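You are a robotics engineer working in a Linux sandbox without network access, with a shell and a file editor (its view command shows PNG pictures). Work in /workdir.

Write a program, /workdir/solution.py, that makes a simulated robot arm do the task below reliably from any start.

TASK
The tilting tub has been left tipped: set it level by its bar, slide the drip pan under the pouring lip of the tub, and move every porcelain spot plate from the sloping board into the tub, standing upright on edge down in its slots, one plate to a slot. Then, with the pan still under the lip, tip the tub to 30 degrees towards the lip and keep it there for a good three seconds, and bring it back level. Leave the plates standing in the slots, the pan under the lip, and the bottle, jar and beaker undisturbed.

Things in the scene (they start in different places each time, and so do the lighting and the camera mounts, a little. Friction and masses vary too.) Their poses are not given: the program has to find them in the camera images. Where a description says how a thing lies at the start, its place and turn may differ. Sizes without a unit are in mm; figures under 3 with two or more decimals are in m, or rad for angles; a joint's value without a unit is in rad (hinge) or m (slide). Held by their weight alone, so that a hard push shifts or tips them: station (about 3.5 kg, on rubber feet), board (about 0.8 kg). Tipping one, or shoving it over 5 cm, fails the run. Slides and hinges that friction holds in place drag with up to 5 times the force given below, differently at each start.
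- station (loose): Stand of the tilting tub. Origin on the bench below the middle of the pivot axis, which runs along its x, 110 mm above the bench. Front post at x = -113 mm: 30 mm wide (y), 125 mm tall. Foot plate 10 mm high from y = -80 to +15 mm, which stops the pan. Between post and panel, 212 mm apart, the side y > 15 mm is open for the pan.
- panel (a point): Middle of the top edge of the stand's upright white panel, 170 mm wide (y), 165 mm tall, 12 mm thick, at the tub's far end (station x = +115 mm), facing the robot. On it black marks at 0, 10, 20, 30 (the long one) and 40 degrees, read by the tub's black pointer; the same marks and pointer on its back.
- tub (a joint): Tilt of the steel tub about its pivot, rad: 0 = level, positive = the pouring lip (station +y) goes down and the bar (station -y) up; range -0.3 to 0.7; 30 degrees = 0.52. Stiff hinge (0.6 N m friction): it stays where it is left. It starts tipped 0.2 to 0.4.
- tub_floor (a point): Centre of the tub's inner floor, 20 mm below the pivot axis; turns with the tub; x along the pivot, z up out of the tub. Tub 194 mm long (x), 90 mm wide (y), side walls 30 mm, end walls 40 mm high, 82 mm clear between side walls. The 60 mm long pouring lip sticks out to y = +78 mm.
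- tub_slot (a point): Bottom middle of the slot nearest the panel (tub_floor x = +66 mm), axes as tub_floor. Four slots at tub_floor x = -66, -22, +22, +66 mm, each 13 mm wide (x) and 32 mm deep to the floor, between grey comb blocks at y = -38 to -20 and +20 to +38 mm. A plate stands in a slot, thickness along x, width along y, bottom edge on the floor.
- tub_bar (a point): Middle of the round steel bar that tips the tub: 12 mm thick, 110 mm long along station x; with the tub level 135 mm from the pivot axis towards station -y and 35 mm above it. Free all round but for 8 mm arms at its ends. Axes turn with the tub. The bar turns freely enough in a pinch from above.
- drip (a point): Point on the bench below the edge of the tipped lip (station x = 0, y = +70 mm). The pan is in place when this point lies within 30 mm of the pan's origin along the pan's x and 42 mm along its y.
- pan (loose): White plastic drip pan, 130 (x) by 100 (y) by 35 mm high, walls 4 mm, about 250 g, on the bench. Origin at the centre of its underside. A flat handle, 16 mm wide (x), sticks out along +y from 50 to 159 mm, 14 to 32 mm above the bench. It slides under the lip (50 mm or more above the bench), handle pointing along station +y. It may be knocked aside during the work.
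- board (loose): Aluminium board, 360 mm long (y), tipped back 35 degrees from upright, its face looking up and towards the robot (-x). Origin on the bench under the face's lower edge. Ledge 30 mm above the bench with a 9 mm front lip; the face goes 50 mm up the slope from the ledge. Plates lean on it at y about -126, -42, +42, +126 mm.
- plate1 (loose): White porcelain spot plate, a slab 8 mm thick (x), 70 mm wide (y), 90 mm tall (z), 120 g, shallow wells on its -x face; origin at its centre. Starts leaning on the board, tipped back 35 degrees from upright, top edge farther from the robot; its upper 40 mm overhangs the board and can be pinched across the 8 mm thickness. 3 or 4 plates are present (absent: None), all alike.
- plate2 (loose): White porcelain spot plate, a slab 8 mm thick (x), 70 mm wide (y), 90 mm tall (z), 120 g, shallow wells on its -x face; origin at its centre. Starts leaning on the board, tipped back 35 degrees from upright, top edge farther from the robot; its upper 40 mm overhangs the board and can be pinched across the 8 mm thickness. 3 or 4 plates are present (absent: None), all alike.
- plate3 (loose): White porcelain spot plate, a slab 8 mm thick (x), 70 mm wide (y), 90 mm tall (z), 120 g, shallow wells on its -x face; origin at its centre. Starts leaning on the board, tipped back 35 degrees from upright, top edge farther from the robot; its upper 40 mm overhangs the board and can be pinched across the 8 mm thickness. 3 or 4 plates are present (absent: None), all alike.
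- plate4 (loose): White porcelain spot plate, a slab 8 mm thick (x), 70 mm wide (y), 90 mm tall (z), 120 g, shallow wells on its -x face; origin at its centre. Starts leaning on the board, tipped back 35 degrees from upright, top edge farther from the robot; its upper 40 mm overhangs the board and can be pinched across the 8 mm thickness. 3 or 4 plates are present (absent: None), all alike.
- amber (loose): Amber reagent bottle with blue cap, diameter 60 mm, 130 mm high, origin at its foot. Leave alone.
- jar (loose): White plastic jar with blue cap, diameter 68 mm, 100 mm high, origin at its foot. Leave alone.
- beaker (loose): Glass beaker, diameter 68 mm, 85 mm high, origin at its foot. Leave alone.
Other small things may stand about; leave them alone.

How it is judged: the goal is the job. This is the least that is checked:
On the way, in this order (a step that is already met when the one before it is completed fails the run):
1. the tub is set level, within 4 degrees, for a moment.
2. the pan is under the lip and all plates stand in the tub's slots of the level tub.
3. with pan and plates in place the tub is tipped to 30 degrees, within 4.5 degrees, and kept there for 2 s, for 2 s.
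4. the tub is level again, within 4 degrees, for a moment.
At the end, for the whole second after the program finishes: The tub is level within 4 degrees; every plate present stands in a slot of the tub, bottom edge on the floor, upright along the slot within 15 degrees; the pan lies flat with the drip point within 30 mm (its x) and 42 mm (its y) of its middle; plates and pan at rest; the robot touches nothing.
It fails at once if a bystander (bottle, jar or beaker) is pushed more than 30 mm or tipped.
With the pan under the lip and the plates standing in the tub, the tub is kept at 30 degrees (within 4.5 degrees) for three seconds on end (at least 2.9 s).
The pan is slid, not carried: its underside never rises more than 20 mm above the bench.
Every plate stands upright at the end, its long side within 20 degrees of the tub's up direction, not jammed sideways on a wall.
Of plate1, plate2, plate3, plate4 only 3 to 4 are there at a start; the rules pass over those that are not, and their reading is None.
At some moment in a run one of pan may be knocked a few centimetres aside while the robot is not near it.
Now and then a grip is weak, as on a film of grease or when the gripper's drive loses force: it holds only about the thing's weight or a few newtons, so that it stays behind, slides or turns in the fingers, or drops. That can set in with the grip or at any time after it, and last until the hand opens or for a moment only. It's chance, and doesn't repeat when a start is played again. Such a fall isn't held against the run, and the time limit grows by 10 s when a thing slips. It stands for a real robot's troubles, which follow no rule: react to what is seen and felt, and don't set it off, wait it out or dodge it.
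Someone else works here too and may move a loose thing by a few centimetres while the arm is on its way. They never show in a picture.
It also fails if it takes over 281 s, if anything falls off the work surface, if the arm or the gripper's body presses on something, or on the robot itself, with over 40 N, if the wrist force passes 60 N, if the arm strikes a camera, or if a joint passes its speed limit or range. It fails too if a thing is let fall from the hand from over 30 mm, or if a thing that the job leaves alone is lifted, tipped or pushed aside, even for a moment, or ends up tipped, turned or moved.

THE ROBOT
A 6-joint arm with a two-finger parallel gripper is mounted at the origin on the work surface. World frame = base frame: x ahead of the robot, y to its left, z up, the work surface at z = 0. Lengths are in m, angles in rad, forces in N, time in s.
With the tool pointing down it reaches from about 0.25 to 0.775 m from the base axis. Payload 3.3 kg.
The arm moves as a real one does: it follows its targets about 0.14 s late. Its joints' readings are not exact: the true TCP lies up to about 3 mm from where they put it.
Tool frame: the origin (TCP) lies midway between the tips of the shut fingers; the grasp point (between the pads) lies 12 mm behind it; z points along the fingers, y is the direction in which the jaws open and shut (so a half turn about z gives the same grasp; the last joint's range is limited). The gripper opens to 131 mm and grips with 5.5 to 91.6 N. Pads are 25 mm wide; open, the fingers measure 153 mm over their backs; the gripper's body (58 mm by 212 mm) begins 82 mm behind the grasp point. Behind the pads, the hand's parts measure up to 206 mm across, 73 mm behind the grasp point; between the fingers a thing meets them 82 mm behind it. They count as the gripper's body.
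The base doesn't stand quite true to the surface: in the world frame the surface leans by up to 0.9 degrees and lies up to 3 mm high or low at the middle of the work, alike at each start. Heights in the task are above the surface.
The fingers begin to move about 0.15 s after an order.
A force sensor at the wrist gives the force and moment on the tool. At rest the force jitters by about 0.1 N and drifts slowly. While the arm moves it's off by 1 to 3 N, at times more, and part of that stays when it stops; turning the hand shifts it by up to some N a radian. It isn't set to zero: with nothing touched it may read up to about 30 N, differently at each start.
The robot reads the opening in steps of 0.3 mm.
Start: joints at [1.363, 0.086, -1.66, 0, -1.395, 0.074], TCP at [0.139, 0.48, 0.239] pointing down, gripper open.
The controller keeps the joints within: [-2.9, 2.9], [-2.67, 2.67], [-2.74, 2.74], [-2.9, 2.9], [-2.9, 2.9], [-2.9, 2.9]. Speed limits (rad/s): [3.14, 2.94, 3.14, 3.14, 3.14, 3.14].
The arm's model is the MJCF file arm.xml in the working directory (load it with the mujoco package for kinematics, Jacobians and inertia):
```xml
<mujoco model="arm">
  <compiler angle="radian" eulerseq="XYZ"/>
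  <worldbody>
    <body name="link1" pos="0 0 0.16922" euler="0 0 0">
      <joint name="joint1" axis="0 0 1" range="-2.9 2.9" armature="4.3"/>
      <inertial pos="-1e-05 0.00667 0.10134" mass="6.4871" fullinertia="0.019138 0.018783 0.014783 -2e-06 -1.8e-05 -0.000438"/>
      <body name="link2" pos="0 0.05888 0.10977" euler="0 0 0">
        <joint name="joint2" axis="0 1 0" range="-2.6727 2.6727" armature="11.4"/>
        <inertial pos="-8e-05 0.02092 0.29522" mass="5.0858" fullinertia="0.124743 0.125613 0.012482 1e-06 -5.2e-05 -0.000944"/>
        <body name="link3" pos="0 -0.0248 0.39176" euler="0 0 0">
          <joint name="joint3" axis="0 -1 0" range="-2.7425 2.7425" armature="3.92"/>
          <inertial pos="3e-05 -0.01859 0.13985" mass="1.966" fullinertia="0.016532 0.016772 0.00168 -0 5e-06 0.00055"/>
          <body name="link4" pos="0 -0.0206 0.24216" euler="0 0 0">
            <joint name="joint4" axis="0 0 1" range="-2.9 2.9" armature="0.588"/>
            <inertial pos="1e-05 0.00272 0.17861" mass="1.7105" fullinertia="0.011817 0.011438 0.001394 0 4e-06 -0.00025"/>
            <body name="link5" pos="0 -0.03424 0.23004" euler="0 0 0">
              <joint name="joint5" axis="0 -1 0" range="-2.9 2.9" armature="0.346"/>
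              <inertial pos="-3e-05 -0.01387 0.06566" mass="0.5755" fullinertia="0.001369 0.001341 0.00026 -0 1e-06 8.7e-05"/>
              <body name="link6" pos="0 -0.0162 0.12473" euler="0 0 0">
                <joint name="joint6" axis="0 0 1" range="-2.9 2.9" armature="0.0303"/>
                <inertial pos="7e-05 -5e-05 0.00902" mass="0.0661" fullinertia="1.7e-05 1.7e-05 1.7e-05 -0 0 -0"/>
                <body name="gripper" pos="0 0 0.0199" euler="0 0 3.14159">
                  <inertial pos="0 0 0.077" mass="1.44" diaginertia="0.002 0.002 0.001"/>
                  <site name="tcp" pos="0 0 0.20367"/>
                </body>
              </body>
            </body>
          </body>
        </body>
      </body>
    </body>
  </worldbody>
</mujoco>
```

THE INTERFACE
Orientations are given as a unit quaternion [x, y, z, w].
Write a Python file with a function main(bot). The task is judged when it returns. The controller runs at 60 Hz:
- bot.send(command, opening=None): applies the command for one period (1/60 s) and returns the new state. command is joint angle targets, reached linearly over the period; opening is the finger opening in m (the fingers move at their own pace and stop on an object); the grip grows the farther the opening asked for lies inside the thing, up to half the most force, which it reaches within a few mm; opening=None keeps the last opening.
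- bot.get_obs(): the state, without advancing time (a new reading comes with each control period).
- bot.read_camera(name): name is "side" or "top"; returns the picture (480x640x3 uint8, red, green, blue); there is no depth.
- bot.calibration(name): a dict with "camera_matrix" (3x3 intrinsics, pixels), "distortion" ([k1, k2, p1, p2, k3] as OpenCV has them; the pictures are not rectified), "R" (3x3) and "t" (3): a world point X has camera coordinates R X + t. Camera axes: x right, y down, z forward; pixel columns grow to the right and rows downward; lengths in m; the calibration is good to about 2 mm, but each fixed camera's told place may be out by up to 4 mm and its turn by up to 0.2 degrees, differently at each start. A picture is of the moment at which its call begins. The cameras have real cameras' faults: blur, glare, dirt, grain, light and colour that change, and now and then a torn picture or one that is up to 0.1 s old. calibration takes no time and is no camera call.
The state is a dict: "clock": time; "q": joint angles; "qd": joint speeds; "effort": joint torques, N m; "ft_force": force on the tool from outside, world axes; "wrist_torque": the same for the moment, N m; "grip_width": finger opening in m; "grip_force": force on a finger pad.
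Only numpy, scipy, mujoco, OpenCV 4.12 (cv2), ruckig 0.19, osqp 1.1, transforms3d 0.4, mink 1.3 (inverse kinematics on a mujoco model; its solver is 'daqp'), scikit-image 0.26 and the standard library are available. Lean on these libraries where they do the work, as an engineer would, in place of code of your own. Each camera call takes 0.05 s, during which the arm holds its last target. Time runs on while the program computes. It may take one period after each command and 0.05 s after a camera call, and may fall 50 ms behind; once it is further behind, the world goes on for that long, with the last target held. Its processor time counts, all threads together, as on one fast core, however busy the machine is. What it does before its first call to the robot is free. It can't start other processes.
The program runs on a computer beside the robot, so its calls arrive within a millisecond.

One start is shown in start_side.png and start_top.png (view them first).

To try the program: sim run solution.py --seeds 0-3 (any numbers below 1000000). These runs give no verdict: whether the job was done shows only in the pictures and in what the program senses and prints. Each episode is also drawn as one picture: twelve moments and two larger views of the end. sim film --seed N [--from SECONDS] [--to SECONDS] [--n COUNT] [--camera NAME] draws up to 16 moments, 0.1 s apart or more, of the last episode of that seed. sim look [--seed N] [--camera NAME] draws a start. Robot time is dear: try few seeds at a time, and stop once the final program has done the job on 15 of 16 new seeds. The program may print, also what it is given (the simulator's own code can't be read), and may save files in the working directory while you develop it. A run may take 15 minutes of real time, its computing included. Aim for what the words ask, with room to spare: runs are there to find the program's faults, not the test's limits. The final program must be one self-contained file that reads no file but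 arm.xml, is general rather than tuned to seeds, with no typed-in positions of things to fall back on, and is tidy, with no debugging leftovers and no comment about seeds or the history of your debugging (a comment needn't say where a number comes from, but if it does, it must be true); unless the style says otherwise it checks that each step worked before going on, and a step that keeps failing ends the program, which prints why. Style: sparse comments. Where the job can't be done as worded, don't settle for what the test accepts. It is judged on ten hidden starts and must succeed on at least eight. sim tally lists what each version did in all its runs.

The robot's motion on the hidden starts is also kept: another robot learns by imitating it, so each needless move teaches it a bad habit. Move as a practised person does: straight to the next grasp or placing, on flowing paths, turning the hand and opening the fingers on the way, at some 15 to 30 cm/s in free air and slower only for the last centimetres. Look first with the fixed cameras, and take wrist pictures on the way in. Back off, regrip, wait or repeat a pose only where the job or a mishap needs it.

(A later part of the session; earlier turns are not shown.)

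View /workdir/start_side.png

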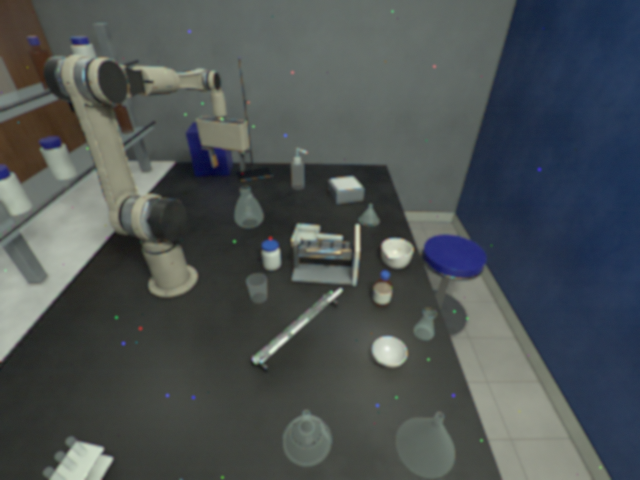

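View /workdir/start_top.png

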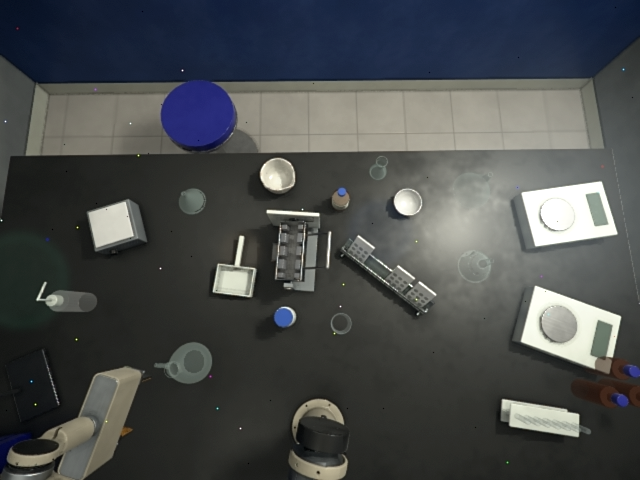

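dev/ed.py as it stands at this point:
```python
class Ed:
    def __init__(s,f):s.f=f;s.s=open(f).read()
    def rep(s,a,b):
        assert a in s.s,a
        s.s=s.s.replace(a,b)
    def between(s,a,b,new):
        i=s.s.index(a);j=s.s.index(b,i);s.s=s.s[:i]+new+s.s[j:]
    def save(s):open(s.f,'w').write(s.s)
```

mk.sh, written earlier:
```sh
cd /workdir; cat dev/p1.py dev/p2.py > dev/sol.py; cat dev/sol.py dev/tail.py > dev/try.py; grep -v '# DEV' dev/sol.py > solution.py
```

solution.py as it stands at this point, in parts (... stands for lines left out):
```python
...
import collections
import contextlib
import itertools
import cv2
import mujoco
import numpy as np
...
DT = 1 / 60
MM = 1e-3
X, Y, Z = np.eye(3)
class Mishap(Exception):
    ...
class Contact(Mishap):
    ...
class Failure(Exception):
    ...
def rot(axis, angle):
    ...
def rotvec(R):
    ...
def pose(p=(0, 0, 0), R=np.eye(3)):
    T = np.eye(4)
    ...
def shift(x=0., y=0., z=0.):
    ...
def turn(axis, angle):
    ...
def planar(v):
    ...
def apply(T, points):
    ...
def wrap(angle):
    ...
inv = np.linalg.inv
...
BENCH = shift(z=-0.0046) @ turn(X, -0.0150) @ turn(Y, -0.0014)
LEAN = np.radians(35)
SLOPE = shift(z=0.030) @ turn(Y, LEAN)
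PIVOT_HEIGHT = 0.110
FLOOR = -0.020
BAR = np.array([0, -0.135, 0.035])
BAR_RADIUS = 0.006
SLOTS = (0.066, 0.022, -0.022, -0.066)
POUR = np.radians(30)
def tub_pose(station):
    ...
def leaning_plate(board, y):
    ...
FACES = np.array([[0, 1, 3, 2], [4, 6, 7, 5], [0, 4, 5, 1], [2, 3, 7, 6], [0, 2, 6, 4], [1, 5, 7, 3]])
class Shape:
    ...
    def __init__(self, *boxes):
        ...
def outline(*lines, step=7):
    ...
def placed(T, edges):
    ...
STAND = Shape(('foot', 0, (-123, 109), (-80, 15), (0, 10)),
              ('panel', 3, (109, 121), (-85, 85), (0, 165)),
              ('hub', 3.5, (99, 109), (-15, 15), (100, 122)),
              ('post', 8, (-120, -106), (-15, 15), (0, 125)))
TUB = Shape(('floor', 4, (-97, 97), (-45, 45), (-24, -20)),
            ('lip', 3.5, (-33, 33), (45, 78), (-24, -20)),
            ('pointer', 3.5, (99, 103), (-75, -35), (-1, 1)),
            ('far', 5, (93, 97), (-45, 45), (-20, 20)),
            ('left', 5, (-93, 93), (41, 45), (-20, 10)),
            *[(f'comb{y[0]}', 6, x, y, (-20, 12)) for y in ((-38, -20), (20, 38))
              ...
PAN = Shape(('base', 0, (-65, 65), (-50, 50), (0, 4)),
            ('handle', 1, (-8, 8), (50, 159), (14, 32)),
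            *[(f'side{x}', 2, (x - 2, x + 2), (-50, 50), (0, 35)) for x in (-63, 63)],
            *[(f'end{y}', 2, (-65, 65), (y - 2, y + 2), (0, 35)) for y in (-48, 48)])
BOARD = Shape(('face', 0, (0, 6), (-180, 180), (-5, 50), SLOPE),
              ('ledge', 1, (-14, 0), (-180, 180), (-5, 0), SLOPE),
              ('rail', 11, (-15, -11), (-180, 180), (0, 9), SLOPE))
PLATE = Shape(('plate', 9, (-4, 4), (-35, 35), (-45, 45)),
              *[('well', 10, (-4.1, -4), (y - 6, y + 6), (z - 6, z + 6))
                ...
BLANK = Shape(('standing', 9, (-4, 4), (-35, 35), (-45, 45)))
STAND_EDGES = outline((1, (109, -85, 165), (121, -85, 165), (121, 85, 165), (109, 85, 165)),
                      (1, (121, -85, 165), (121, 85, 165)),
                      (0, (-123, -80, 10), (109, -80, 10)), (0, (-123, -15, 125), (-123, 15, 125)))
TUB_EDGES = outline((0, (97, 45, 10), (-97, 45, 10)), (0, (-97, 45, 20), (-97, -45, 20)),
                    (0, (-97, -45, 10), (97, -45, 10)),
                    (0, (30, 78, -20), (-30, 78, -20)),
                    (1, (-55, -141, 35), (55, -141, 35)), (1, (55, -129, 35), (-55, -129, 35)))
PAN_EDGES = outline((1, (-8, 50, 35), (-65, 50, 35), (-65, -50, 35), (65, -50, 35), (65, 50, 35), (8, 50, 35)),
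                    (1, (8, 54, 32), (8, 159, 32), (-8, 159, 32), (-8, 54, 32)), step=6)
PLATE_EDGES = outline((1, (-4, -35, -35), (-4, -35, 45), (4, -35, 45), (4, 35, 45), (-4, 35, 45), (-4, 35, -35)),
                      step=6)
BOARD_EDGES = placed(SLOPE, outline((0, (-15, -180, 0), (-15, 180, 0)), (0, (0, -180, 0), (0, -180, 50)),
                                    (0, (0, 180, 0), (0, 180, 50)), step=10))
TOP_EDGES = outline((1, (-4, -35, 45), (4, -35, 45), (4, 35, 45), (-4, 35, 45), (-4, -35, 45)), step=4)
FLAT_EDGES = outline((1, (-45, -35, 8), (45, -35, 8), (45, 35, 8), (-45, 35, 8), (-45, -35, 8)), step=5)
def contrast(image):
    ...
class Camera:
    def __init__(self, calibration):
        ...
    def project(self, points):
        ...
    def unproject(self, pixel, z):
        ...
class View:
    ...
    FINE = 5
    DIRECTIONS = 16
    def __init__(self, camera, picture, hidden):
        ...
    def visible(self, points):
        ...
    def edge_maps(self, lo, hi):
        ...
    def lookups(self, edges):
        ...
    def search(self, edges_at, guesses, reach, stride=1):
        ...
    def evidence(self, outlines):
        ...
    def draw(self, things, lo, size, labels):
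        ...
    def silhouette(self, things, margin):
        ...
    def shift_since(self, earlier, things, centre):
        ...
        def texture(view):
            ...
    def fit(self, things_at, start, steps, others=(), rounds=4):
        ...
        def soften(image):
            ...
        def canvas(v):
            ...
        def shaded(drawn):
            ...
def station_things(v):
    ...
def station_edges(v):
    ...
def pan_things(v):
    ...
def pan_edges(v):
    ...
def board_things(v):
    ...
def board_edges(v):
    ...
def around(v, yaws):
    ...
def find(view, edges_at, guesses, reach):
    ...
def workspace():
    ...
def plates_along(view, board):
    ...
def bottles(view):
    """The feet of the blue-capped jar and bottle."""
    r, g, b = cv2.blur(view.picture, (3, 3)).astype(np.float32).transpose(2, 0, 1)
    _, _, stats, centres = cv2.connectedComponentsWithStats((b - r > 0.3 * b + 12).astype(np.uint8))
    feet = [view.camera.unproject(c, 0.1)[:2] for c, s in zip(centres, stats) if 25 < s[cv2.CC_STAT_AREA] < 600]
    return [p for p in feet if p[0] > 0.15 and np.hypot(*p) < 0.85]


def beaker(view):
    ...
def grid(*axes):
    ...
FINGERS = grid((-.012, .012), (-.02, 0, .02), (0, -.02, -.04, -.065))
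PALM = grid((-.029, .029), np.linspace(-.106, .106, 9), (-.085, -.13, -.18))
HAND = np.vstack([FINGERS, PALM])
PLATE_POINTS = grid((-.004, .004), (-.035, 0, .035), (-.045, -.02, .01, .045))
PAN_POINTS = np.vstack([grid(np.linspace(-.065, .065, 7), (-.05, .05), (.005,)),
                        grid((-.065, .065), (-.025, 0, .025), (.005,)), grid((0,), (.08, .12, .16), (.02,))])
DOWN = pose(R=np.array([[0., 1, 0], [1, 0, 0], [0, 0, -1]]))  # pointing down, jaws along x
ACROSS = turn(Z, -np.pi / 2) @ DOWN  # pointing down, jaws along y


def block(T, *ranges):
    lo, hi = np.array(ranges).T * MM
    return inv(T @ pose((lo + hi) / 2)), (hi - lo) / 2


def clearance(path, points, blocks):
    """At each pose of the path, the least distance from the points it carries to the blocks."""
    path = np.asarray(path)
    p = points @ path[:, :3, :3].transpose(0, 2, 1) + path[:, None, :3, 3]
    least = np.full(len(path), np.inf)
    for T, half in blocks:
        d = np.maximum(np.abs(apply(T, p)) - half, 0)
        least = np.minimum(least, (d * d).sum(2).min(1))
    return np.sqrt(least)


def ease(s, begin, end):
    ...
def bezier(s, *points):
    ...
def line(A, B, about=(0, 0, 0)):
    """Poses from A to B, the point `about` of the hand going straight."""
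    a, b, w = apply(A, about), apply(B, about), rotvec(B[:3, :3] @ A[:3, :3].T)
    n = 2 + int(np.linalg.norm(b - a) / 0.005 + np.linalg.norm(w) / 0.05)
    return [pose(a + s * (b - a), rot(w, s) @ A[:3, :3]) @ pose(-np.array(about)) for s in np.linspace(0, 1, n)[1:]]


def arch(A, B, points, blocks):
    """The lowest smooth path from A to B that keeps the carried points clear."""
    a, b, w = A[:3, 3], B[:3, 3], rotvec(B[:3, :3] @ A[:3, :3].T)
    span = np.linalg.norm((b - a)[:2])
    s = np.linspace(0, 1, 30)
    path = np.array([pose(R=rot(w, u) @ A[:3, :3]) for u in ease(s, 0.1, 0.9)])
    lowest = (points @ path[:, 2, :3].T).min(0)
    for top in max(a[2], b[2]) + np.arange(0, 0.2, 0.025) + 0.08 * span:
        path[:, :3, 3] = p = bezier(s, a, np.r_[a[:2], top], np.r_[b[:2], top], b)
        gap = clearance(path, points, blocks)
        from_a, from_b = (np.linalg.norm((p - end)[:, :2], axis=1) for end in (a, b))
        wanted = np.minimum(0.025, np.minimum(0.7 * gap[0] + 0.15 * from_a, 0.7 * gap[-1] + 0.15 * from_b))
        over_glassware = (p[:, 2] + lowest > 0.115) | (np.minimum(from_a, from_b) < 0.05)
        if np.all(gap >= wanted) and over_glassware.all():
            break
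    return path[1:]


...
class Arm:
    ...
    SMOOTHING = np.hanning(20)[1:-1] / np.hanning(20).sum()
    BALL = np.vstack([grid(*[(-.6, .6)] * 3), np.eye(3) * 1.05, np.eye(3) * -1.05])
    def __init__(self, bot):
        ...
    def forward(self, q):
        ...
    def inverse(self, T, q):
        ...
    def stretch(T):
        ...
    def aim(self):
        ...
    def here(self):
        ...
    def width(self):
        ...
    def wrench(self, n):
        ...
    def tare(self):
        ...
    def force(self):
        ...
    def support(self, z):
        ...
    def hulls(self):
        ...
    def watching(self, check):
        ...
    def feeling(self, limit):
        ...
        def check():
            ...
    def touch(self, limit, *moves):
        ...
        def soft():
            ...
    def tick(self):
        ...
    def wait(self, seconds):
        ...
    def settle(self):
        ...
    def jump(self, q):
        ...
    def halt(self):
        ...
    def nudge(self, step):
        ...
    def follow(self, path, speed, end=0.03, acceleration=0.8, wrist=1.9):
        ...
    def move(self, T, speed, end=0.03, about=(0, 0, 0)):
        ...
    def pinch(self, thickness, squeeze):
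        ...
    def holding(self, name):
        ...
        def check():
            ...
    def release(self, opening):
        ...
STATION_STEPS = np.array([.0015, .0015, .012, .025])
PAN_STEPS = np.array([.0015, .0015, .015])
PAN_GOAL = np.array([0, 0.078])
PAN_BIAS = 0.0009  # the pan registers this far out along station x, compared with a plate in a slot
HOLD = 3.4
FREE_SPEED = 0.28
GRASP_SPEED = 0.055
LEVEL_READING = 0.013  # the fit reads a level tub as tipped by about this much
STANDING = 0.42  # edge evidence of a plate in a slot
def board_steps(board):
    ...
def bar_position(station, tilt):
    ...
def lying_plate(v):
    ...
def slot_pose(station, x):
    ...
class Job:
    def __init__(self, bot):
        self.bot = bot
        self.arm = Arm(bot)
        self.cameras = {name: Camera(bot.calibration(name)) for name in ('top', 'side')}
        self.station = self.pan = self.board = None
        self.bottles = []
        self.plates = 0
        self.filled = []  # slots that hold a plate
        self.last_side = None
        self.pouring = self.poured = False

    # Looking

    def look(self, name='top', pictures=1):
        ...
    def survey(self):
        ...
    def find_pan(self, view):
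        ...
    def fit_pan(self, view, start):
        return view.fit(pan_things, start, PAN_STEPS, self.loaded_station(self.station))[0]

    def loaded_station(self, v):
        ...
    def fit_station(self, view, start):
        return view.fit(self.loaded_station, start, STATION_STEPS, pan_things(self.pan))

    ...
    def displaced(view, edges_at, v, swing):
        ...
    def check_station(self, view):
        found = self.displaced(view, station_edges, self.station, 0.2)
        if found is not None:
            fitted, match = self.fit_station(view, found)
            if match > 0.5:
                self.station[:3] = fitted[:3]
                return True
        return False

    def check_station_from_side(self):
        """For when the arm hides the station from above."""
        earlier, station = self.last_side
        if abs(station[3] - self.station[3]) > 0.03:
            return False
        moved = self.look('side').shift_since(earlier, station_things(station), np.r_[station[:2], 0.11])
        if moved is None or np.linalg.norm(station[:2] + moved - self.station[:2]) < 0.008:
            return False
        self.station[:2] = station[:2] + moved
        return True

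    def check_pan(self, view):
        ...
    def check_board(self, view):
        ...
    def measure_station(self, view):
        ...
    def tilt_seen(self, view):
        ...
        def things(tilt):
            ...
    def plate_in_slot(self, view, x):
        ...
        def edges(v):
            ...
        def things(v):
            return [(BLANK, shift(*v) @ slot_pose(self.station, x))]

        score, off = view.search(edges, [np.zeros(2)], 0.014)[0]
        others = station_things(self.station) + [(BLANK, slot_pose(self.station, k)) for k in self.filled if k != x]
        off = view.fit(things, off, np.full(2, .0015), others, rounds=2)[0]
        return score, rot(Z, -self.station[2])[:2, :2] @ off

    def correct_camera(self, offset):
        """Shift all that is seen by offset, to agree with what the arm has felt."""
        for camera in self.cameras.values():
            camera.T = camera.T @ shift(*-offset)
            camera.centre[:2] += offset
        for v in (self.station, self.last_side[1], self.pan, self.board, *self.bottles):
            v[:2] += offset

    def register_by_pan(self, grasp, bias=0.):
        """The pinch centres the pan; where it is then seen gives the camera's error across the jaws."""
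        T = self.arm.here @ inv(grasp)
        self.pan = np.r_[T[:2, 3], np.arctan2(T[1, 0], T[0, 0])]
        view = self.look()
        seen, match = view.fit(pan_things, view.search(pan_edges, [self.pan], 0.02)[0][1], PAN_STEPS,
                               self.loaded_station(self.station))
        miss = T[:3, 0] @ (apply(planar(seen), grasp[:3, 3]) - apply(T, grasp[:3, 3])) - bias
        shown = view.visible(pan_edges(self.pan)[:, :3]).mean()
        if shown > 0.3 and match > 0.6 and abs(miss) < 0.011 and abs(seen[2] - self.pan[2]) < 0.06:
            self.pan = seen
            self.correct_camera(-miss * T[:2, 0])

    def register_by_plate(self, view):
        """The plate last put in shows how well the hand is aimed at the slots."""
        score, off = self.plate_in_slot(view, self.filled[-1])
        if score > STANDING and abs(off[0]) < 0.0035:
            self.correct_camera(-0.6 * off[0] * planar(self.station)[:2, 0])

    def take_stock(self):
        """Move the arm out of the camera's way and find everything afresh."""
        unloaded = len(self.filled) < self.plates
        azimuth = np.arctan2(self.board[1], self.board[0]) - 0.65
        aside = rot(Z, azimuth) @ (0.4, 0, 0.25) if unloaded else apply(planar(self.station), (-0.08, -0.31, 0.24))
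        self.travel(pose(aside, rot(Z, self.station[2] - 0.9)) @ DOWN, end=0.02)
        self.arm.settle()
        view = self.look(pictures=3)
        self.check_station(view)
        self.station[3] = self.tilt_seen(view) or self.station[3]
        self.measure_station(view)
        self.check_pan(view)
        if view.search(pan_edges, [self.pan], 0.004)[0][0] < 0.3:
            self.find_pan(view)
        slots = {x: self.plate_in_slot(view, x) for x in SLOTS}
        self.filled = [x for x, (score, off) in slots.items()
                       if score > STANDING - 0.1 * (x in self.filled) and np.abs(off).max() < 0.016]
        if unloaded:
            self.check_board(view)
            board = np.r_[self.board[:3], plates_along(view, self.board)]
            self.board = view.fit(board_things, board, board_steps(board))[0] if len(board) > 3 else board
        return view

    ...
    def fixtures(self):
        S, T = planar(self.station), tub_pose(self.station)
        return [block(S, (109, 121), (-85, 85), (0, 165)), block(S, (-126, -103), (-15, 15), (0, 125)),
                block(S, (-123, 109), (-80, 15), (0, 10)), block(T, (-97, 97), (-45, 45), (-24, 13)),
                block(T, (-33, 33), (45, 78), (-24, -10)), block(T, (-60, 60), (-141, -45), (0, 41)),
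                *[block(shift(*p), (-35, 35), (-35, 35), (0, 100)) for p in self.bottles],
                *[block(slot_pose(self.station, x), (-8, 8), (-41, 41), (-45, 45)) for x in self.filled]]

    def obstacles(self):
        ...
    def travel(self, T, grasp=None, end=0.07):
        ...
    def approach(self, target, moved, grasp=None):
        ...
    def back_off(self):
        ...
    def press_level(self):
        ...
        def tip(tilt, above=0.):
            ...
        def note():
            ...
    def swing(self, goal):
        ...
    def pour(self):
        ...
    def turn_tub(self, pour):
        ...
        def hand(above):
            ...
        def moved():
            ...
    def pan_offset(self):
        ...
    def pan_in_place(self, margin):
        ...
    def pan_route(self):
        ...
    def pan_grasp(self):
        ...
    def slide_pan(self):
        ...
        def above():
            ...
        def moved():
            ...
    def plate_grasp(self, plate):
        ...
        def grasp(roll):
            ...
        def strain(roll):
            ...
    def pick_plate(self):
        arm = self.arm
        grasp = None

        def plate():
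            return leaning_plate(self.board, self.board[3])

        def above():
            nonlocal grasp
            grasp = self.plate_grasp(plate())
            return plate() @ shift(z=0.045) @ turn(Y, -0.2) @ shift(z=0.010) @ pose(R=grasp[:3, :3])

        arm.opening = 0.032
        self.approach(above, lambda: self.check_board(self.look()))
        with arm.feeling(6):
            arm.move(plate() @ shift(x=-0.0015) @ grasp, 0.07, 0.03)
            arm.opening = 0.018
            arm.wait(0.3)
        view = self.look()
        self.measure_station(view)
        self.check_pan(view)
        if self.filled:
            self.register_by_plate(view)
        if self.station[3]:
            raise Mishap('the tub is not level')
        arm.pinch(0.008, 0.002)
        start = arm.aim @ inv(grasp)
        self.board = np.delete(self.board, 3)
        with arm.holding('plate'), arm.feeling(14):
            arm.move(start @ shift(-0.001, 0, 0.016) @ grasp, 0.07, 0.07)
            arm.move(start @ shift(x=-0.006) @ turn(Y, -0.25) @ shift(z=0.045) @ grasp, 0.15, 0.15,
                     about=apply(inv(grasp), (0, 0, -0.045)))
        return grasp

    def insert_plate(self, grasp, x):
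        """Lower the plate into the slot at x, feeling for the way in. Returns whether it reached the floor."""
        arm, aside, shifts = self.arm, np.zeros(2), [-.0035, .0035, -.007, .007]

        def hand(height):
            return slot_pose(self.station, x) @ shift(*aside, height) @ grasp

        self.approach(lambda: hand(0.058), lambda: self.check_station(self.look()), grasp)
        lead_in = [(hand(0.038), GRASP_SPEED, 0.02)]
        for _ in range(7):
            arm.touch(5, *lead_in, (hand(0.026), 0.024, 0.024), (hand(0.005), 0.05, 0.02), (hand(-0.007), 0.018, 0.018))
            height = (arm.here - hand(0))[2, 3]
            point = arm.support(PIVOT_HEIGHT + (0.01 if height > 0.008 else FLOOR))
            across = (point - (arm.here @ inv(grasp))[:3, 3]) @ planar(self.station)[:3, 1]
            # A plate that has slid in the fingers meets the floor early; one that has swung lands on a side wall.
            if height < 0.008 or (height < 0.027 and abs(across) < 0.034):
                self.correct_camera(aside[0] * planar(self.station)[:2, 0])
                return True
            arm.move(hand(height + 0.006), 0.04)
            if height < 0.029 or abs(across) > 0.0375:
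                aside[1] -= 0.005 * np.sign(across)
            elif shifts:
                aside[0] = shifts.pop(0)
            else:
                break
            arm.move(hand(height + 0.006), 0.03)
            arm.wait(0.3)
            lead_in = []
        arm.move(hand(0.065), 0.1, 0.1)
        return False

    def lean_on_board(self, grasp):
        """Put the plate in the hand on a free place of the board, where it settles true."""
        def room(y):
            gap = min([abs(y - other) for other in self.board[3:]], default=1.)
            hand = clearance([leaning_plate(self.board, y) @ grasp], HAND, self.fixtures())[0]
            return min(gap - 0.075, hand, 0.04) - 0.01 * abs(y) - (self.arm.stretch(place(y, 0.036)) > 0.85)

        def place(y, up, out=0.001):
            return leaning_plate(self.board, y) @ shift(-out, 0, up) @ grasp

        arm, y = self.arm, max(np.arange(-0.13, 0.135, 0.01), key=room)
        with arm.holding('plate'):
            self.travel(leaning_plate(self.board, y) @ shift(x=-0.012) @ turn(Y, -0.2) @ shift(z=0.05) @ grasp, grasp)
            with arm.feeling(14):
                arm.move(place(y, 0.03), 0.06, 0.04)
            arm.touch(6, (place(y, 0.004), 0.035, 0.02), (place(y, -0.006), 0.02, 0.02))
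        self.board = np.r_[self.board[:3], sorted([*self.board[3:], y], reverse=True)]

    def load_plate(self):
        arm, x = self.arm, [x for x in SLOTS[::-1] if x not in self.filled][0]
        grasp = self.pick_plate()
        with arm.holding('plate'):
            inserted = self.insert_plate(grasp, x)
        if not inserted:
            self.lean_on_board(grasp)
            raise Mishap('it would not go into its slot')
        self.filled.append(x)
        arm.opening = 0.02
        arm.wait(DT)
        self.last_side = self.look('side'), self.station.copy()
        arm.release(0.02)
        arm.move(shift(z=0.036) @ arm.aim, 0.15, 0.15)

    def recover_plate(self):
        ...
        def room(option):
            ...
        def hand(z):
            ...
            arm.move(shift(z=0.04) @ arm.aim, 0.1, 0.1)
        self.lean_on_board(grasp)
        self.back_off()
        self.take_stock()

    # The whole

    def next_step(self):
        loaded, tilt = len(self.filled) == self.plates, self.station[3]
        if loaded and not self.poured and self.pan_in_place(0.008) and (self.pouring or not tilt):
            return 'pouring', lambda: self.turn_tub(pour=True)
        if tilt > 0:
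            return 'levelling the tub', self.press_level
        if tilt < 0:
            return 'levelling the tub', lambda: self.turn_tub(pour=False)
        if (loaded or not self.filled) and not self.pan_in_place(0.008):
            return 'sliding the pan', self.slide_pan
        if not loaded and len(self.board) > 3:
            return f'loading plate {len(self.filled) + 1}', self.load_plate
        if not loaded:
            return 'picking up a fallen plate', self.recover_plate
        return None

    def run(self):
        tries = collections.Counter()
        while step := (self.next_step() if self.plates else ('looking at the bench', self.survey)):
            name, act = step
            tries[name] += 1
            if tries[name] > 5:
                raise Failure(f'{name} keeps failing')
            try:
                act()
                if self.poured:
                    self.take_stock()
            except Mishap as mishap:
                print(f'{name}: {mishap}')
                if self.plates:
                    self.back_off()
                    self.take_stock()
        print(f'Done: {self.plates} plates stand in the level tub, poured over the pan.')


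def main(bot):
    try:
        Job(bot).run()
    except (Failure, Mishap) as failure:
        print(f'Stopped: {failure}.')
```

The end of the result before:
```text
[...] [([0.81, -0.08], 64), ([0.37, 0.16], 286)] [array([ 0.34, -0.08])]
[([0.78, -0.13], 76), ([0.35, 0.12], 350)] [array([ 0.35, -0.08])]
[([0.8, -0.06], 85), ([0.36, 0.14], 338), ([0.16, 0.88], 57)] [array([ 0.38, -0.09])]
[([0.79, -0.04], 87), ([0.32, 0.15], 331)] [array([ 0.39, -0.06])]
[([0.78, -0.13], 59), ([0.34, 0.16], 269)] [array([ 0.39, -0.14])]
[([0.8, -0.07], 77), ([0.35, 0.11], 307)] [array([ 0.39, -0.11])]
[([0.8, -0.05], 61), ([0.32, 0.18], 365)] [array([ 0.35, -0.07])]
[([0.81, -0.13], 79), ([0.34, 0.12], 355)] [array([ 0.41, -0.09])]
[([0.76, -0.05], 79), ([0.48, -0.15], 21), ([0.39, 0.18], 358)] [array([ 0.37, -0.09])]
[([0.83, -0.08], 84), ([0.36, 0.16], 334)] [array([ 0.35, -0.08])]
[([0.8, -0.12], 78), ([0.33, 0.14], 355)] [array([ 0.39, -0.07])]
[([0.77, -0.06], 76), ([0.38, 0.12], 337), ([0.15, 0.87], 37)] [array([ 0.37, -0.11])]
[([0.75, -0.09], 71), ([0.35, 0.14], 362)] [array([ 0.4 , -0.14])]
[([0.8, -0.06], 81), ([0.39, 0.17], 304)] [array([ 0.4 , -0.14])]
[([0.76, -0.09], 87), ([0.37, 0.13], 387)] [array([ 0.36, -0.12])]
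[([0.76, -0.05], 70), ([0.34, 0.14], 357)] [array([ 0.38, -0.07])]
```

```bash
cd /workdir; python - <<'E'
import sys;sys.path.insert(0,'dev')
from ed import Ed
e=Ed('dev/p2.py');rep=e.rep
e.between("    r, g, b = cv2.blur","    return [p for p in feet",'''    red, _, blue = cv2.blur(view.picture, (3, 3)).astype(np.float32).transpose(2, 0, 1)
    blueness = (blue - red) / (blue + 30)
    blueness -= np.median(blueness[tuple(view.camera.project(np.c_[workspace(), np.zeros(len(workspace()))]).astype(int).T[::-1])])
    _, _, stats, centres = cv2.connectedComponentsWithStats((blueness > 0.17).astype(np.uint8))
    feet = [view.camera.unproject(c, 0.1)[:2] for c, s in zip(centres, stats) if 50 < s[cv2.CC_STAT_AREA] < 800]
''')
rep("    blueness -= np.median(blueness[tuple(view.camera.project(np.c_[workspace(), np.zeros(len(workspace()))]).astype(int).T[::-1])])\n","    u, v = view.camera.project([(x, y, 0) for x, y in workspace()]).astype(int).T\n    blueness -= np.median(blueness[v, u])\n")
rep('''def arch(A, B, points, blocks):
    """The lowest smooth path from A to B that keeps the carried points clear."""
    a, b, w = A[:3, 3], B[:3, 3], rotvec(B[:3, :3] @ A[:3, :3].T)
''','''def azimuth(T):
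    return np.arctan2(T[1, 3], T[0, 3])


def twist(T):
    """Roughly the last joint's angle with the hand at T."""
    return wrap(azimuth(T) - np.arctan2(T[1, 1], T[0, 1]) - np.pi / 2)


def arch(A, B, points, blocks):
    """The lowest smooth path from A to B that keeps the carried points clear."""
    spin = azimuth(B) - azimuth(A) - twist(B) + twist(A)
    a, b, w = A[:3, 3], B[:3, 3], rotvec(rot(Z, -spin) @ B[:3, :3] @ A[:3, :3].T)
''')
rep("pose(R=rot(w, u) @ A[:3, :3]) for u in ease","pose(R=rot(Z, spin * u) @ rot(w, u) @ A[:3, :3]) for u in ease")
rep('''def clearance(''','''def column(foot, radius, height):
    return [block(shift(*foot) @ turn(Z, a), (-radius, radius), (-0.41 * radius, 0.41 * radius), (0, height))
            for a in np.arange(4) * np.pi / 4]


def clearance(''')
rep('''        self.filled = []  # slots that hold a plate
''','''        self.filled = []  # slots that hold a plate
        self.fallen = []  # plates that lie on the bench
        self.beaker = []
        self.carrying = None  # the hand in the frame of the plate that it holds
        self.centring = 0.002  # added to where a plate is seen along the board
''')
rep("self.pouring = self.poured = False","self.upset = self.pouring = self.poured = False")
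rep("self.board, *self.bottles)","self.board, *self.bottles, *self.beaker, *self.fallen)")
rep("shown > 0.3 and match > 0.6 and abs(miss) < 0.011","shown > 0.3 and match > 0.45 and abs(miss) < 0.013")
rep("[-.0035, .0035, -.007, .007]","[-.0035, .0035, -.007, .007, -.0105, .0105]");rep("for _ in range(7):\n            arm.touch","for _ in range(8):\n            arm.touch")
rep('''            self.correct_camera(-0.6 * off[0] * planar(self.station)[:2, 0])
''','''            self.correct_camera(-0.6 * off[0] * planar(self.station)[:2, 0])
            self.centring += np.clip(0.5 * off[1], -0.002, 0.002)
''')
rep("return leaning_plate(self.board, self.board[3])","return leaning_plate(self.board, self.board[3] + self.centring)")
rep('''    def correct_camera''','''    def slot_looks_full(self, view, x):
        """Either a plate's top edge shows there, or in glare the place is as white as the panel's top."""
        def greys(points):
            u, v = view.camera.project(points).round().astype(int).T
            return view.grey[v, u]

        white = np.median(greys(apply(planar(self.station), grid((.115,), np.linspace(-.07, .07, 15), (.165,)))))
        tops = [apply(slot_pose(self.station, x + dx), grid((0,), np.linspace(-.026, .032, 12), (.045,)))
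                for dx in np.arange(-.01, .011, .002)]
        return self.plate_in_slot(view, x)[0] > STANDING or max(np.sort(greys(p))[1] for p in tops) > 0.92 * white

    def correct_camera''')
e.between("    def take_stock","    # Moving",'''    def find_plates(self, view):
        """Account for the plates that are not in the tub: on the board, on the bench, or in a slot after all."""
        self.check_board(view)
        board = np.r_[self.board[:3], plates_along(view, self.board)]
        self.board = view.fit(board_things, board, board_steps(board))[0] if len(board) > 3 else board
        self.fallen, missing = [], self.plates - len(self.filled) - (len(board) - 3)
        if missing > 0:
            guesses = [np.array([x, y, a]) for x, y in workspace() for a in np.arange(0, np.pi, 0.12)]
            score, v = find(view, lambda v: placed(planar(v), FLAT_EDGES), guesses, 0.11)
            print('  lying', score, v)  # DEV
            if score > 0.55:
                self.fallen, self.beaker = [view.fit(lambda v: [(BLANK, lying_plate(v))], v, PAN_STEPS)[0]], beaker(view)
            elif self.slot_looks_full(view, self.free_slot()):
                self.filled.append(self.free_slot())
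        print('  board', self.board, self.fallen, self.filled)  # DEV

    def take_stock(self):
        """Move the arm out of the camera's way and find everything afresh."""
        unloaded = len(self.filled) < self.plates
        past_board = rot(Z, azimuth(planar(self.board)) - 0.65) @ (0.4, 0, 0.25)
        past_bar = apply(planar(self.station), (-0.08, -0.31, 0.24))
        self.travel(pose(past_board if unloaded else past_bar, rot(Z, self.station[2] - 1.2)) @ DOWN, end=0.02)
        self.arm.settle()
        view = self.look(pictures=3)
        self.check_station(view)
        self.station[3] = self.tilt_seen(view) or self.station[3]
        self.measure_station(view)
        self.check_pan(view)
        if view.search(pan_edges, [self.pan], 0.004)[0][0] < 0.2:
            self.find_pan(view)
        if unloaded:
            self.find_plates(view)
        print('  stock', self.station, [self.slot_looks_full(view, x) for x in SLOTS[::-1]], self.pan_offset(), view.search(pan_edges, [self.pan], 0.004)[0][0])  # DEV
        return view

''')
rep('''    # The tub

''','''    def regroup(self):
        """After a mishap: put down what is held, back off and look again."""
        if self.carrying is not None and self.arm.state['grip_force'] > 1:
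            self.lean_on_board()
        self.carrying = None
        self.back_off()
        self.take_stock()
        self.upset = False

    # The tub

''')
rep("        self.board = np.delete(self.board, 3)\n","        self.board, self.carrying = np.delete(self.board, 3), grasp\n")
rep("(0, 0, -0.045)))\n        return grasp\n","(0, 0, -0.045)))\n")
rep('''    def insert_plate(self, grasp, x):
        """Lower the plate into the slot at x, feeling for the way in. Returns whether it reached the floor."""
        arm, aside, shifts = self.arm, np.zeros(2), ''','''    def insert_plate(self, x):
        """Lower the plate onto the floor of the slot at x, feeling for the way in."""
        arm, grasp = self.arm, self.carrying
        aside, shifts = np.zeros(2), ''')
rep("[:2, 0])\n                return True\n            arm.move(hand(height","[:2, 0])\n                return\n            arm.move(hand(height")
rep("        arm.move(hand(0.065), 0.1, 0.1)\n        return False\n","        arm.move(hand(0.065), 0.1, 0.1)\n        raise Mishap('it would not go into its slot')\n")
rep("def lean_on_board(self, grasp):","def lean_on_board(self):")
rep("        arm, y = self.arm, max(np.arange(-0.13, 0.135, 0.01), key=room)\n","        arm, grasp = self.arm, self.carrying\n        y = max(np.arange(-0.13, 0.135, 0.01), key=room)\n")
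e.between("    def load_plate","    def next_step",'''    def free_slot(self):
        return min(x for x in SLOTS if x not in self.filled)

    def load_plate(self):
        arm, x = self.arm, self.free_slot()
        self.pick_plate()
        with arm.holding('plate'):
            self.insert_plate(x)
        self.filled.append(x)
        self.carrying, arm.opening = None, 0.02
        arm.wait(DT)
        self.last_side = self.look('side'), self.station.copy()
        arm.release(0.02)
        arm.move(shift(z=0.036) @ arm.aim, 0.15, 0.15)

    def room_on_bench(self, hand, width):
        """The clearance of the open hand as it comes down round a lying plate."""
        B = planar(self.board)
        blocks = [*self.obstacles(), block(B, (-16, 36), (-180, 180), (20, 75)),
                  *[block(B, (-34, 40), (y - 6, y + 6), (0, 25)) for y in (-166, 166)],
                  *[b for foot in self.beaker for b in column(foot, 34, 85)]]
        sides = np.array([-1, 1])
        points = np.vstack([grid((-.012, .012), sides * (width / 2 + .012), (0, -.015)),
                            grid((-.012, .012), sides * (width / 2 + .022), (-.03, -.05, -.07)),
                            grid((-.02, .02), sides * (width / 2 + .045), (-.085,)), PALM - 0.009 * Z])
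        return clearance([shift(z=z) @ hand for z in (0, .03, .06)], points, blocks).min()

    def pinch_off_bench(self, hand, width):
        arm = self.arm
        arm.opening = width + 0.016
        self.travel(shift(z=0.06) @ hand)
        arm.touch(4, (shift(z=0.01) @ hand, GRASP_SPEED, 0.02), (shift(z=-0.006) @ hand, 0.018, 0.018))
        print('  down', (arm.here - hand)[:3, 3] * 1000)  # DEV
        if (arm.here - hand)[2, 3] > 0.005:
            raise Mishap('the fingers did not reach the bench')
        arm.move(shift(z=0.0012) @ arm.here, 0.02)
        arm.pinch(width, 0.004)

    def recover_plate(self):
        """Pick a fallen plate up by its edges and lean it on the board, first moving it if it is hemmed in."""
        if not self.fallen:
            raise Failure('a plate has fallen where it cannot be found')
        arm, v = self.arm, self.fallen.pop()
        v[2] = self.board[2] + wrap(2 * (v[2] - self.board[2])) / 2

        def slanting(end, lean):
            return planar(end) @ shift(0.017, 0, 0.0125 * np.sin(lean)) @ turn(Y, lean) @ ACROSS

        for end, lean in itertools.product((v, v + (0, 0, np.pi)), (0.5, 0.3)):
            hand = slanting(end, lean)
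            if abs(twist(hand)) < 2.5 and self.room_on_bench(hand, 0.07) > 0.01:
                self.pinch_off_bench(hand, 0.07)
                self.carrying = inv(lying_plate(end)) @ arm.aim
                with arm.holding('plate'):
                    arm.move(shift(z=0.06) @ arm.aim, 0.1, 0.1)
                self.regroup()
                return

        spots = [np.r_[apply(planar(self.board), (x, y, 0))[:2], self.board[2]]
                 for x in (-.13, -.16) for y in (-.06, -.11, -.16, -.21)]
        spot = max(spots, key=lambda s: min(0.04, self.room_on_bench(slanting(s, 0.5), 0.07), np.hypot(*s[:2]) - 0.28))
        grasps = [(shift(x, y) @ turn(Z, a) @ DOWN, width)
                  for d in (0, -.02, .02) for x, y, a, width in
                  ((d, 0, -np.pi / 2, 0.07), (0, d, 0, 0.09), (0, d, np.pi, 0.09))]
        rooms = [min(0.01, self.room_on_bench(planar(v) @ g, width)) * (abs(twist(planar(v) @ g)) < 2.5)
                 for g, width in grasps]
        print('  rooms', np.array(rooms) * 1000, spot)  # DEV
        if max(rooms) < 0.003:
            raise Failure('there is no room to take hold of the fallen plate')
        grasp, width = grasps[np.argmax(rooms)]
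        self.pinch_off_bench(planar(v) @ grasp, width)
        over = [shift(z=z) @ planar(spot) @ grasp for z in (0.04, 0.008, -0.005)]
        with arm.holding('plate'):
            arm.move(shift(z=0.07) @ arm.aim, 0.1, 0.1)
            self.travel(over[0], inv(lying_plate((0, 0, 0))) @ grasp)
            arm.touch(4, (over[1], GRASP_SPEED, 0.02), (over[2], 0.018, 0.018))
        arm.release(width + 0.016)
        arm.move(shift(z=0.03) @ arm.aim, 0.1, 0.1)
        self.fallen = [spot]

    # The whole

    def pour_and_check(self):
        self.turn_tub(pour=True)

''')
e.between("    def pour_and_check","def main",'''    def next_step(self):
        if not self.plates:
            return 'looking at the bench', self.survey
        if self.upset:
            return 'recovering', self.regroup
        loaded, tilt = len(self.filled) == self.plates, self.station[3]
        if loaded and not self.poured and self.pan_in_place(0.008) and (self.pouring or not tilt):
            return 'pouring', lambda: self.turn_tub(pour=True)
        if tilt > 0:
            return 'levelling the tub', self.press_level
        if tilt < 0:
            return 'levelling the tub', lambda: self.turn_tub(pour=False)
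        if (loaded or not self.filled) and not self.pan_in_place(0.008):
            return 'sliding the pan', self.slide_pan
        if not loaded and len(self.board) > 3:
            return f'loading plate {len(self.filled) + 1}', self.load_plate
        if not loaded:
            return 'picking up a fallen plate', self.recover_plate
        return None

    def run(self):
        tries, view = collections.Counter(), None
        while step := self.next_step():
            name, act = step
            tries[name] += 1
            if tries[name] > (12 if self.upset else 5):
                raise Failure(f'{name} keeps failing')
            try:
                act()
                if self.poured and act != self.regroup:
                    self.take_stock()
            except Mishap as mishap:
                print(f'{name}: {mishap}')
                self.upset = self.plates > 0
        view = self.look(pictures=3)
        if not all(self.slot_looks_full(view, x) for x in self.filled):
            raise Failure('a plate is no longer to be seen in its slot')
        print(f'Done: {self.plates} plates stand in the level tub, poured over the pan.')


''')
rep("tries, view = collections.Counter(), None","tries = collections.Counter()")
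rep("# DEV\n        return view\n","# DEV\n")
rep("except (Failure, Mishap) as","except Failure as")
rep("*[block(shift(*p), (-35, 35), (-35, 35), (0, 100)) for p in self.bottles],","*[block(shift(*foot), (-35, 35), (-35, 35), (0, 100)) for foot in self.bottles],")
e.save()
E
sh dev/mk.sh; (cat dev/try.py dev/t3.py; echo "YR=(-.35,-.13);TICKS=25") > dev/try3.py;  sim run dev/try3.py --seeds 9-12 | grep -v "  press\|  station\|  plate \|camera offset\|  tilts\|  slide\|  bar "
```

```text
seed 9: ran (63.93 s, 1.07 s of it while the program computed)
  peaks (forces smoothed over 0.04 s; joint_speed as a share of its limit): {'wrist_N': 40.24, 'joint_speed': 0.56}; upsets: ['station was moved 22 mm at 10.8 s', 'pan knocked at 46.0 s']
  printed:
      0.00 [0.565 0.135 0.079 0.349] [0.532 0.332 4.904] [ 0.442 -0.258 -0.756  0.13   0.041 -0.039 -0.127] [array([ 0.807, -0.075]), array([0.367, 0.159])]
      8.81   pan miss 3.2477935325709675 [ 0.405 -3.291  0.519] 0.5826086956521739 0.73371387
     11.14   pan miss 6.852904825599581 [  6.21   -5.532 -17.492] 0.782608695652174 0.6188996
     15.03 the station has been moved [0.538 0.128 0.079 0.   ] 0.77887404
     16.43 INJECT [ 0.549 -0.185  0.143]
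     17.07 loading plate 1: the plate slipped out of the fingers
     20.39   lying 0.69312716 [ 0.483 -0.25   2.31 ]
     20.39   board [ 0.434 -0.255 -0.751  0.04  -0.039 -0.127] [array([ 0.483, -0.249,  2.363])] []
     20.39   stock [0.538 0.128 0.078 0.   ] [np.False_, np.False_, np.False_, np.False_] [ 0.025  0.082 -0.018] 0.5730046
     25.97   pan miss 0.5693009436437425 [-0.302 -0.022 -7.554] 0.782608695652174 0.78595144
     27.20   pan miss 0.13858630482648718 [ -1.412   0.269 -20.897] 0.782608695652174 0.7835303
     36.17   insert [0. 0.] -2.968321361089543 -11.795324779355155 [-2.951  1.928 21.324]
     39.53   standing 0.23407969 [-3.126 -4.465]
     44.73   insert [0. 0.] -2.7304833499518786 -13.807118571464521 [-2.773  1.953 19.562]
     48.40 the pan has been moved [0.508 0.193 0.093] [-0.024  0.067  0.013]
     48.40   standing 0.20457992 [0.634 1.097]
     54.00   insert [0. 0.] -2.5632015200580116 -14.255167164670365 [-2.19   1.809 17.988]
     54.50   rooms [0.    9.105 9.105 0.    9.658 9.658 1.963 8.552 8.552] [ 0.275 -0.19  -0.751]
     58.10   down [0.088 0.123 0.021]
     59.23 picking up a fallen plate: the plate slipped out of the fingers
     62.15   lying 0.46187538 [ 0.542 -0.166  0.81 ]
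     62.15   board [ 0.433 -0.255 -0.751] [] [-0.066, -0.022, 0.022]
     62.15   stock [0.538 0.128 0.079 0.   ] [np.True_, np.True_, np.True_, np.False_] [-0.024  0.067  0.013] 0.46430922
     62.15 Stopped: a plate has fallen where it cannot be found.
    data/run_1799220135.39.pkl
seed 10: ran (97.79 s, 1.32 s of it while the program computed)
  peaks (forces smoothed over 0.04 s; joint_speed as a share of its limit): {'wrist_N': 57.1, 'joint_speed': 0.59}; upsets: ['pan knocked at 55.2 s']
  printed:
      0.00 [ 0.593  0.132 -0.105  0.304] [0.473 0.374 4.748] [ 0.451 -0.255 -0.596  0.123  0.038 -0.04  -0.124] [array([ 0.794, -0.043]), array([0.324, 0.148])]
      8.68   pan miss -1.0234297174601037 [ 0.285  1.501 -4.064] 0.5826086956521739 0.81683075
     11.31   pan miss 3.0571026510836563 [  2.066   2.164 -18.562] 0.782608695652174 0.7868999
     19.82   insert [0. 0.] -1.5417537761059086 2.6763850693564413 [-2.803  1.064 18.909]
     23.01   standing 0.50886977 [0.213 2.834]
     24.89 INJECT [ 0.521 -0.14   0.224]
     25.54 loading plate 2: the plate slipped out of the fingers
     29.23   lying 0.7794501 [ 0.464 -0.08   0.6  ]
     29.23   board [ 0.447 -0.255 -0.591 -0.04  -0.124] [array([ 0.464, -0.083,  0.601])] [-0.066]
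     29.23   stock [ 0.59   0.132 -0.108  0.   ] [np.True_, np.False_, np.False_, np.True_] [ 0.002  0.08  -0.012] 0.54585
     32.33   standing 0.5217174 [0.112 2.769]
     37.48   insert [0. 0.] -1.9382084037350145 -12.470867887380328 [-1.935  1.058 16.724]
     41.19   standing 0.5269221 [-0.739 -2.571]
     46.74   insert [0. 0.] -2.8250920629309952 10.333305789207857 [-0.679 -0.078  4.345]
     47.24   rooms [ 7.227  0.     0.     0.    10.    10.     0.     0.     0.   ] [ 0.281 -0.216 -0.591]
     50.44   down [ 0.056 -0.041  0.05 ]
     55.12 picking up a fallen plate: the hand met something
     57.71 the pan has been moved [ 0.633  0.271 -0.158] [ 0.027  0.143 -0.05 ]
     57.71   lying 0.7955367 [ 0.28  -0.214  2.55 ]
     57.71   board [ 0.448 -0.255 -0.591] [array([ 0.28 , -0.214,  2.537])] [-0.066, -0.022, 0.022]
     57.71   stock [ 0.59   0.132 -0.108  0.   ] [np.True_, np.True_, np.True_, np.True_] [ 0.027  0.143 -0.05 ] 0.729672
     61.38   down [ 0.054  0.286 -0.601]
     65.86   seated -5.551115123125783e-17 [-0.395 -0.903 -0.046]
     68.64   board [ 0.447 -0.255 -0.592 -0.001] [] [-0.066, -0.022, 0.022]
     68.64   stock [ 0.59   0.132 -0.108 -0.   ] [np.True_, np.True_, np.True_, np.True_] [ 0.027  0.143 -0.05 ] 0.72816586
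     71.71   standing 0.44815558 [ 0.005 -3.263]
     76.92   insert [0. 0.] -1.8631746032325147 -8.174437038326973 [-1.631  1.181 14.725]
     80.42   pan miss 1.3890903702248676 [ -0.22   -0.453 -13.349] 0.782608695652174 0.85589063
     81.83   pan miss -1.230410533784114 [ -2.208  -0.01  -16.315] 0.7739130434782608 0.82741725
     95.94   stock [ 0.591  0.131 -0.111 -0.   ] [np.True_, np.True_, np.True_, np.True_] [-0.002  0.08  -0.   ] 0.5958075
     95.94 Done: 4 plates stand in the level tub, poured over the pan.
    data/run_1799220167.39.pkl
seed 11: ran (38.73 s, 0.78 s of it while the program computed)
  peaks (forces smoothed over 0.04 s; joint_speed as a share of its limit): {'wrist_N': 20.4, 'joint_speed': 0.46}; upsets: ['pan knocked at 30.2 s']
  printed:
      0.00 [ 0.505  0.062 -0.139  0.23 ] [0.421 0.379 4.859] [ 0.47  -0.283 -0.647  0.127 -0.046 -0.128] [array([ 0.778, -0.128]), array([0.34 , 0.158])]
      8.82   pan miss 1.035057049491477 [-1.369 -1.15  -0.854] 0.6173913043478261 0.7830632
     11.45   pan miss -2.7759456936517806 [ -4.098   4.18  -24.033] 0.782608695652174 0.73125803
     19.83   insert [0. 0.] -0.42322803629119 7.953799777900714 [-2.72   1.077 21.231]
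     23.13   standing 0.3790245 [0.083 6.955]
     24.83 INJECT [ 0.477 -0.286  0.202]
     25.48 loading plate 2: the plate slipped out of the fingers
     28.65   lying 0.57881457 [ 0.444 -0.173  2.61 ]
     28.65   board [ 0.472 -0.283 -0.647 -0.127] [array([ 0.443, -0.174,  2.594])] [-0.066]
     28.65   stock [ 0.508  0.063 -0.139 -0.   ] [np.True_, np.False_, np.True_, np.False_] [-0.005  0.083 -0.023] 0.49848354
     31.63 the pan has been moved [ 0.501  0.177 -0.119] [-0.022  0.113  0.02 ]
     31.63   standing 0.3802853 [ 0.781 -3.016]
     36.84   insert [0. 0.] -0.6782563684145093 -0.5488830216927686 [-2.582  1.438 21.075]
     37.34   rooms [0.    0.    0.    0.    0.    0.    1.001 0.    0.   ] [ 0.278 -0.274 -0.647]
     37.34 Stopped: there is no room to take hold of the fallen plate.
    data/run_1799220111.21.pkl
seed 12: ran (58.73 s, 1.06 s of it while the program computed)
  peaks (forces smoothed over 0.04 s; joint_speed as a share of its limit): {'wrist_N': 31.7, 'joint_speed': 0.44}; upsets: ['pan knocked at 12.1 s']
  printed:
      0.00 [ 0.551  0.185 -0.097  0.265] [0.455 0.37  5.153] [ 0.514 -0.277 -0.48   0.128  0.039 -0.044 -0.13 ] [array([ 0.803, -0.065]), array([0.361, 0.139])]
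      8.39   pan miss 0.6390379870748097 [-0.343 -0.395 -3.727] 0.7217391304347827 0.78469455
     10.49   pan miss -2.3465967181074423 [-2.252 -1.428 -5.909] 0.782608695652174 0.7552771
     14.51 the pan has been moved [ 0.58   0.293 -0.147] [ 0.016  0.11  -0.049]
     18.46   insert [0. 0.] 30.08304720842944 20.998724148645596 [-0.978 -1.219  4.502]
     20.54   insert [-3.5  0. ] -1.9509873416563295 -13.54025788286012 [-0.475  0.323  5.106]
     23.99   standing 0.64355433 [-0.322 -2.87 ]
     25.38 INJECT [ 0.562 -0.256  0.143]
     26.02 loading plate 2: the plate slipped out of the fingers
     29.27   lying 0.608061 [ 0.518 -0.342  2.58 ]
     29.27   board [ 0.512 -0.278 -0.478 -0.042 -0.129] [array([ 0.518, -0.343,  2.58 ])] [-0.066]
     29.27   stock [ 0.55   0.186 -0.098 -0.   ] [np.True_, np.False_, np.False_, np.False_] [ 0.016  0.109 -0.05 ] 0.70490044
     32.57   standing 0.6530168 [-0.376 -2.21 ]
     38.03   insert [0. 0.] -2.9299256080510263 0.5059040177053732 [-2.934  0.655 18.449]
     41.98   standing 0.616009 [-0.17  -1.586]
     47.73   insert [0. 0.] -2.5871241735043182 1.2602225464460772 [-3.179  1.002 16.762]
     48.23   rooms [0.    4.787 4.787 0.    6.45  6.45  2.253 3.125 3.125] [ 0.343 -0.258 -0.478]
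     52.33   down [ 0.071  0.038 -0.032]
     53.15 picking up a fallen plate: the fingers closed to 86 mm, not 90 mm
     53.95 recovering: the hand met something
     56.95   lying 0.52941525 [0.464 0.159 1.47 ]
     56.95   board [ 0.512 -0.278 -0.478] [] [-0.066, -0.022, 0.022]
     56.95   stock [ 0.55   0.186 -0.097 -0.   ] [np.True_, np.True_, np.True_, np.False_] [ 0.017  0.109 -0.05 ] 0.667358
     56.95 Stopped: a plate has fallen where it cannot be found.
    data/run_1799220132.00.pkl
seed 9 drawn, picture: /workdir/pics/film_51_9.png
seed 10 drawn, picture: /workdir/pics/film_51_10.png
seed 11 drawn, picture: /workdir/pics/film_51_11.png
seed 12 drawn, picture: /workdir/pics/film_51_12.png
4 run
```

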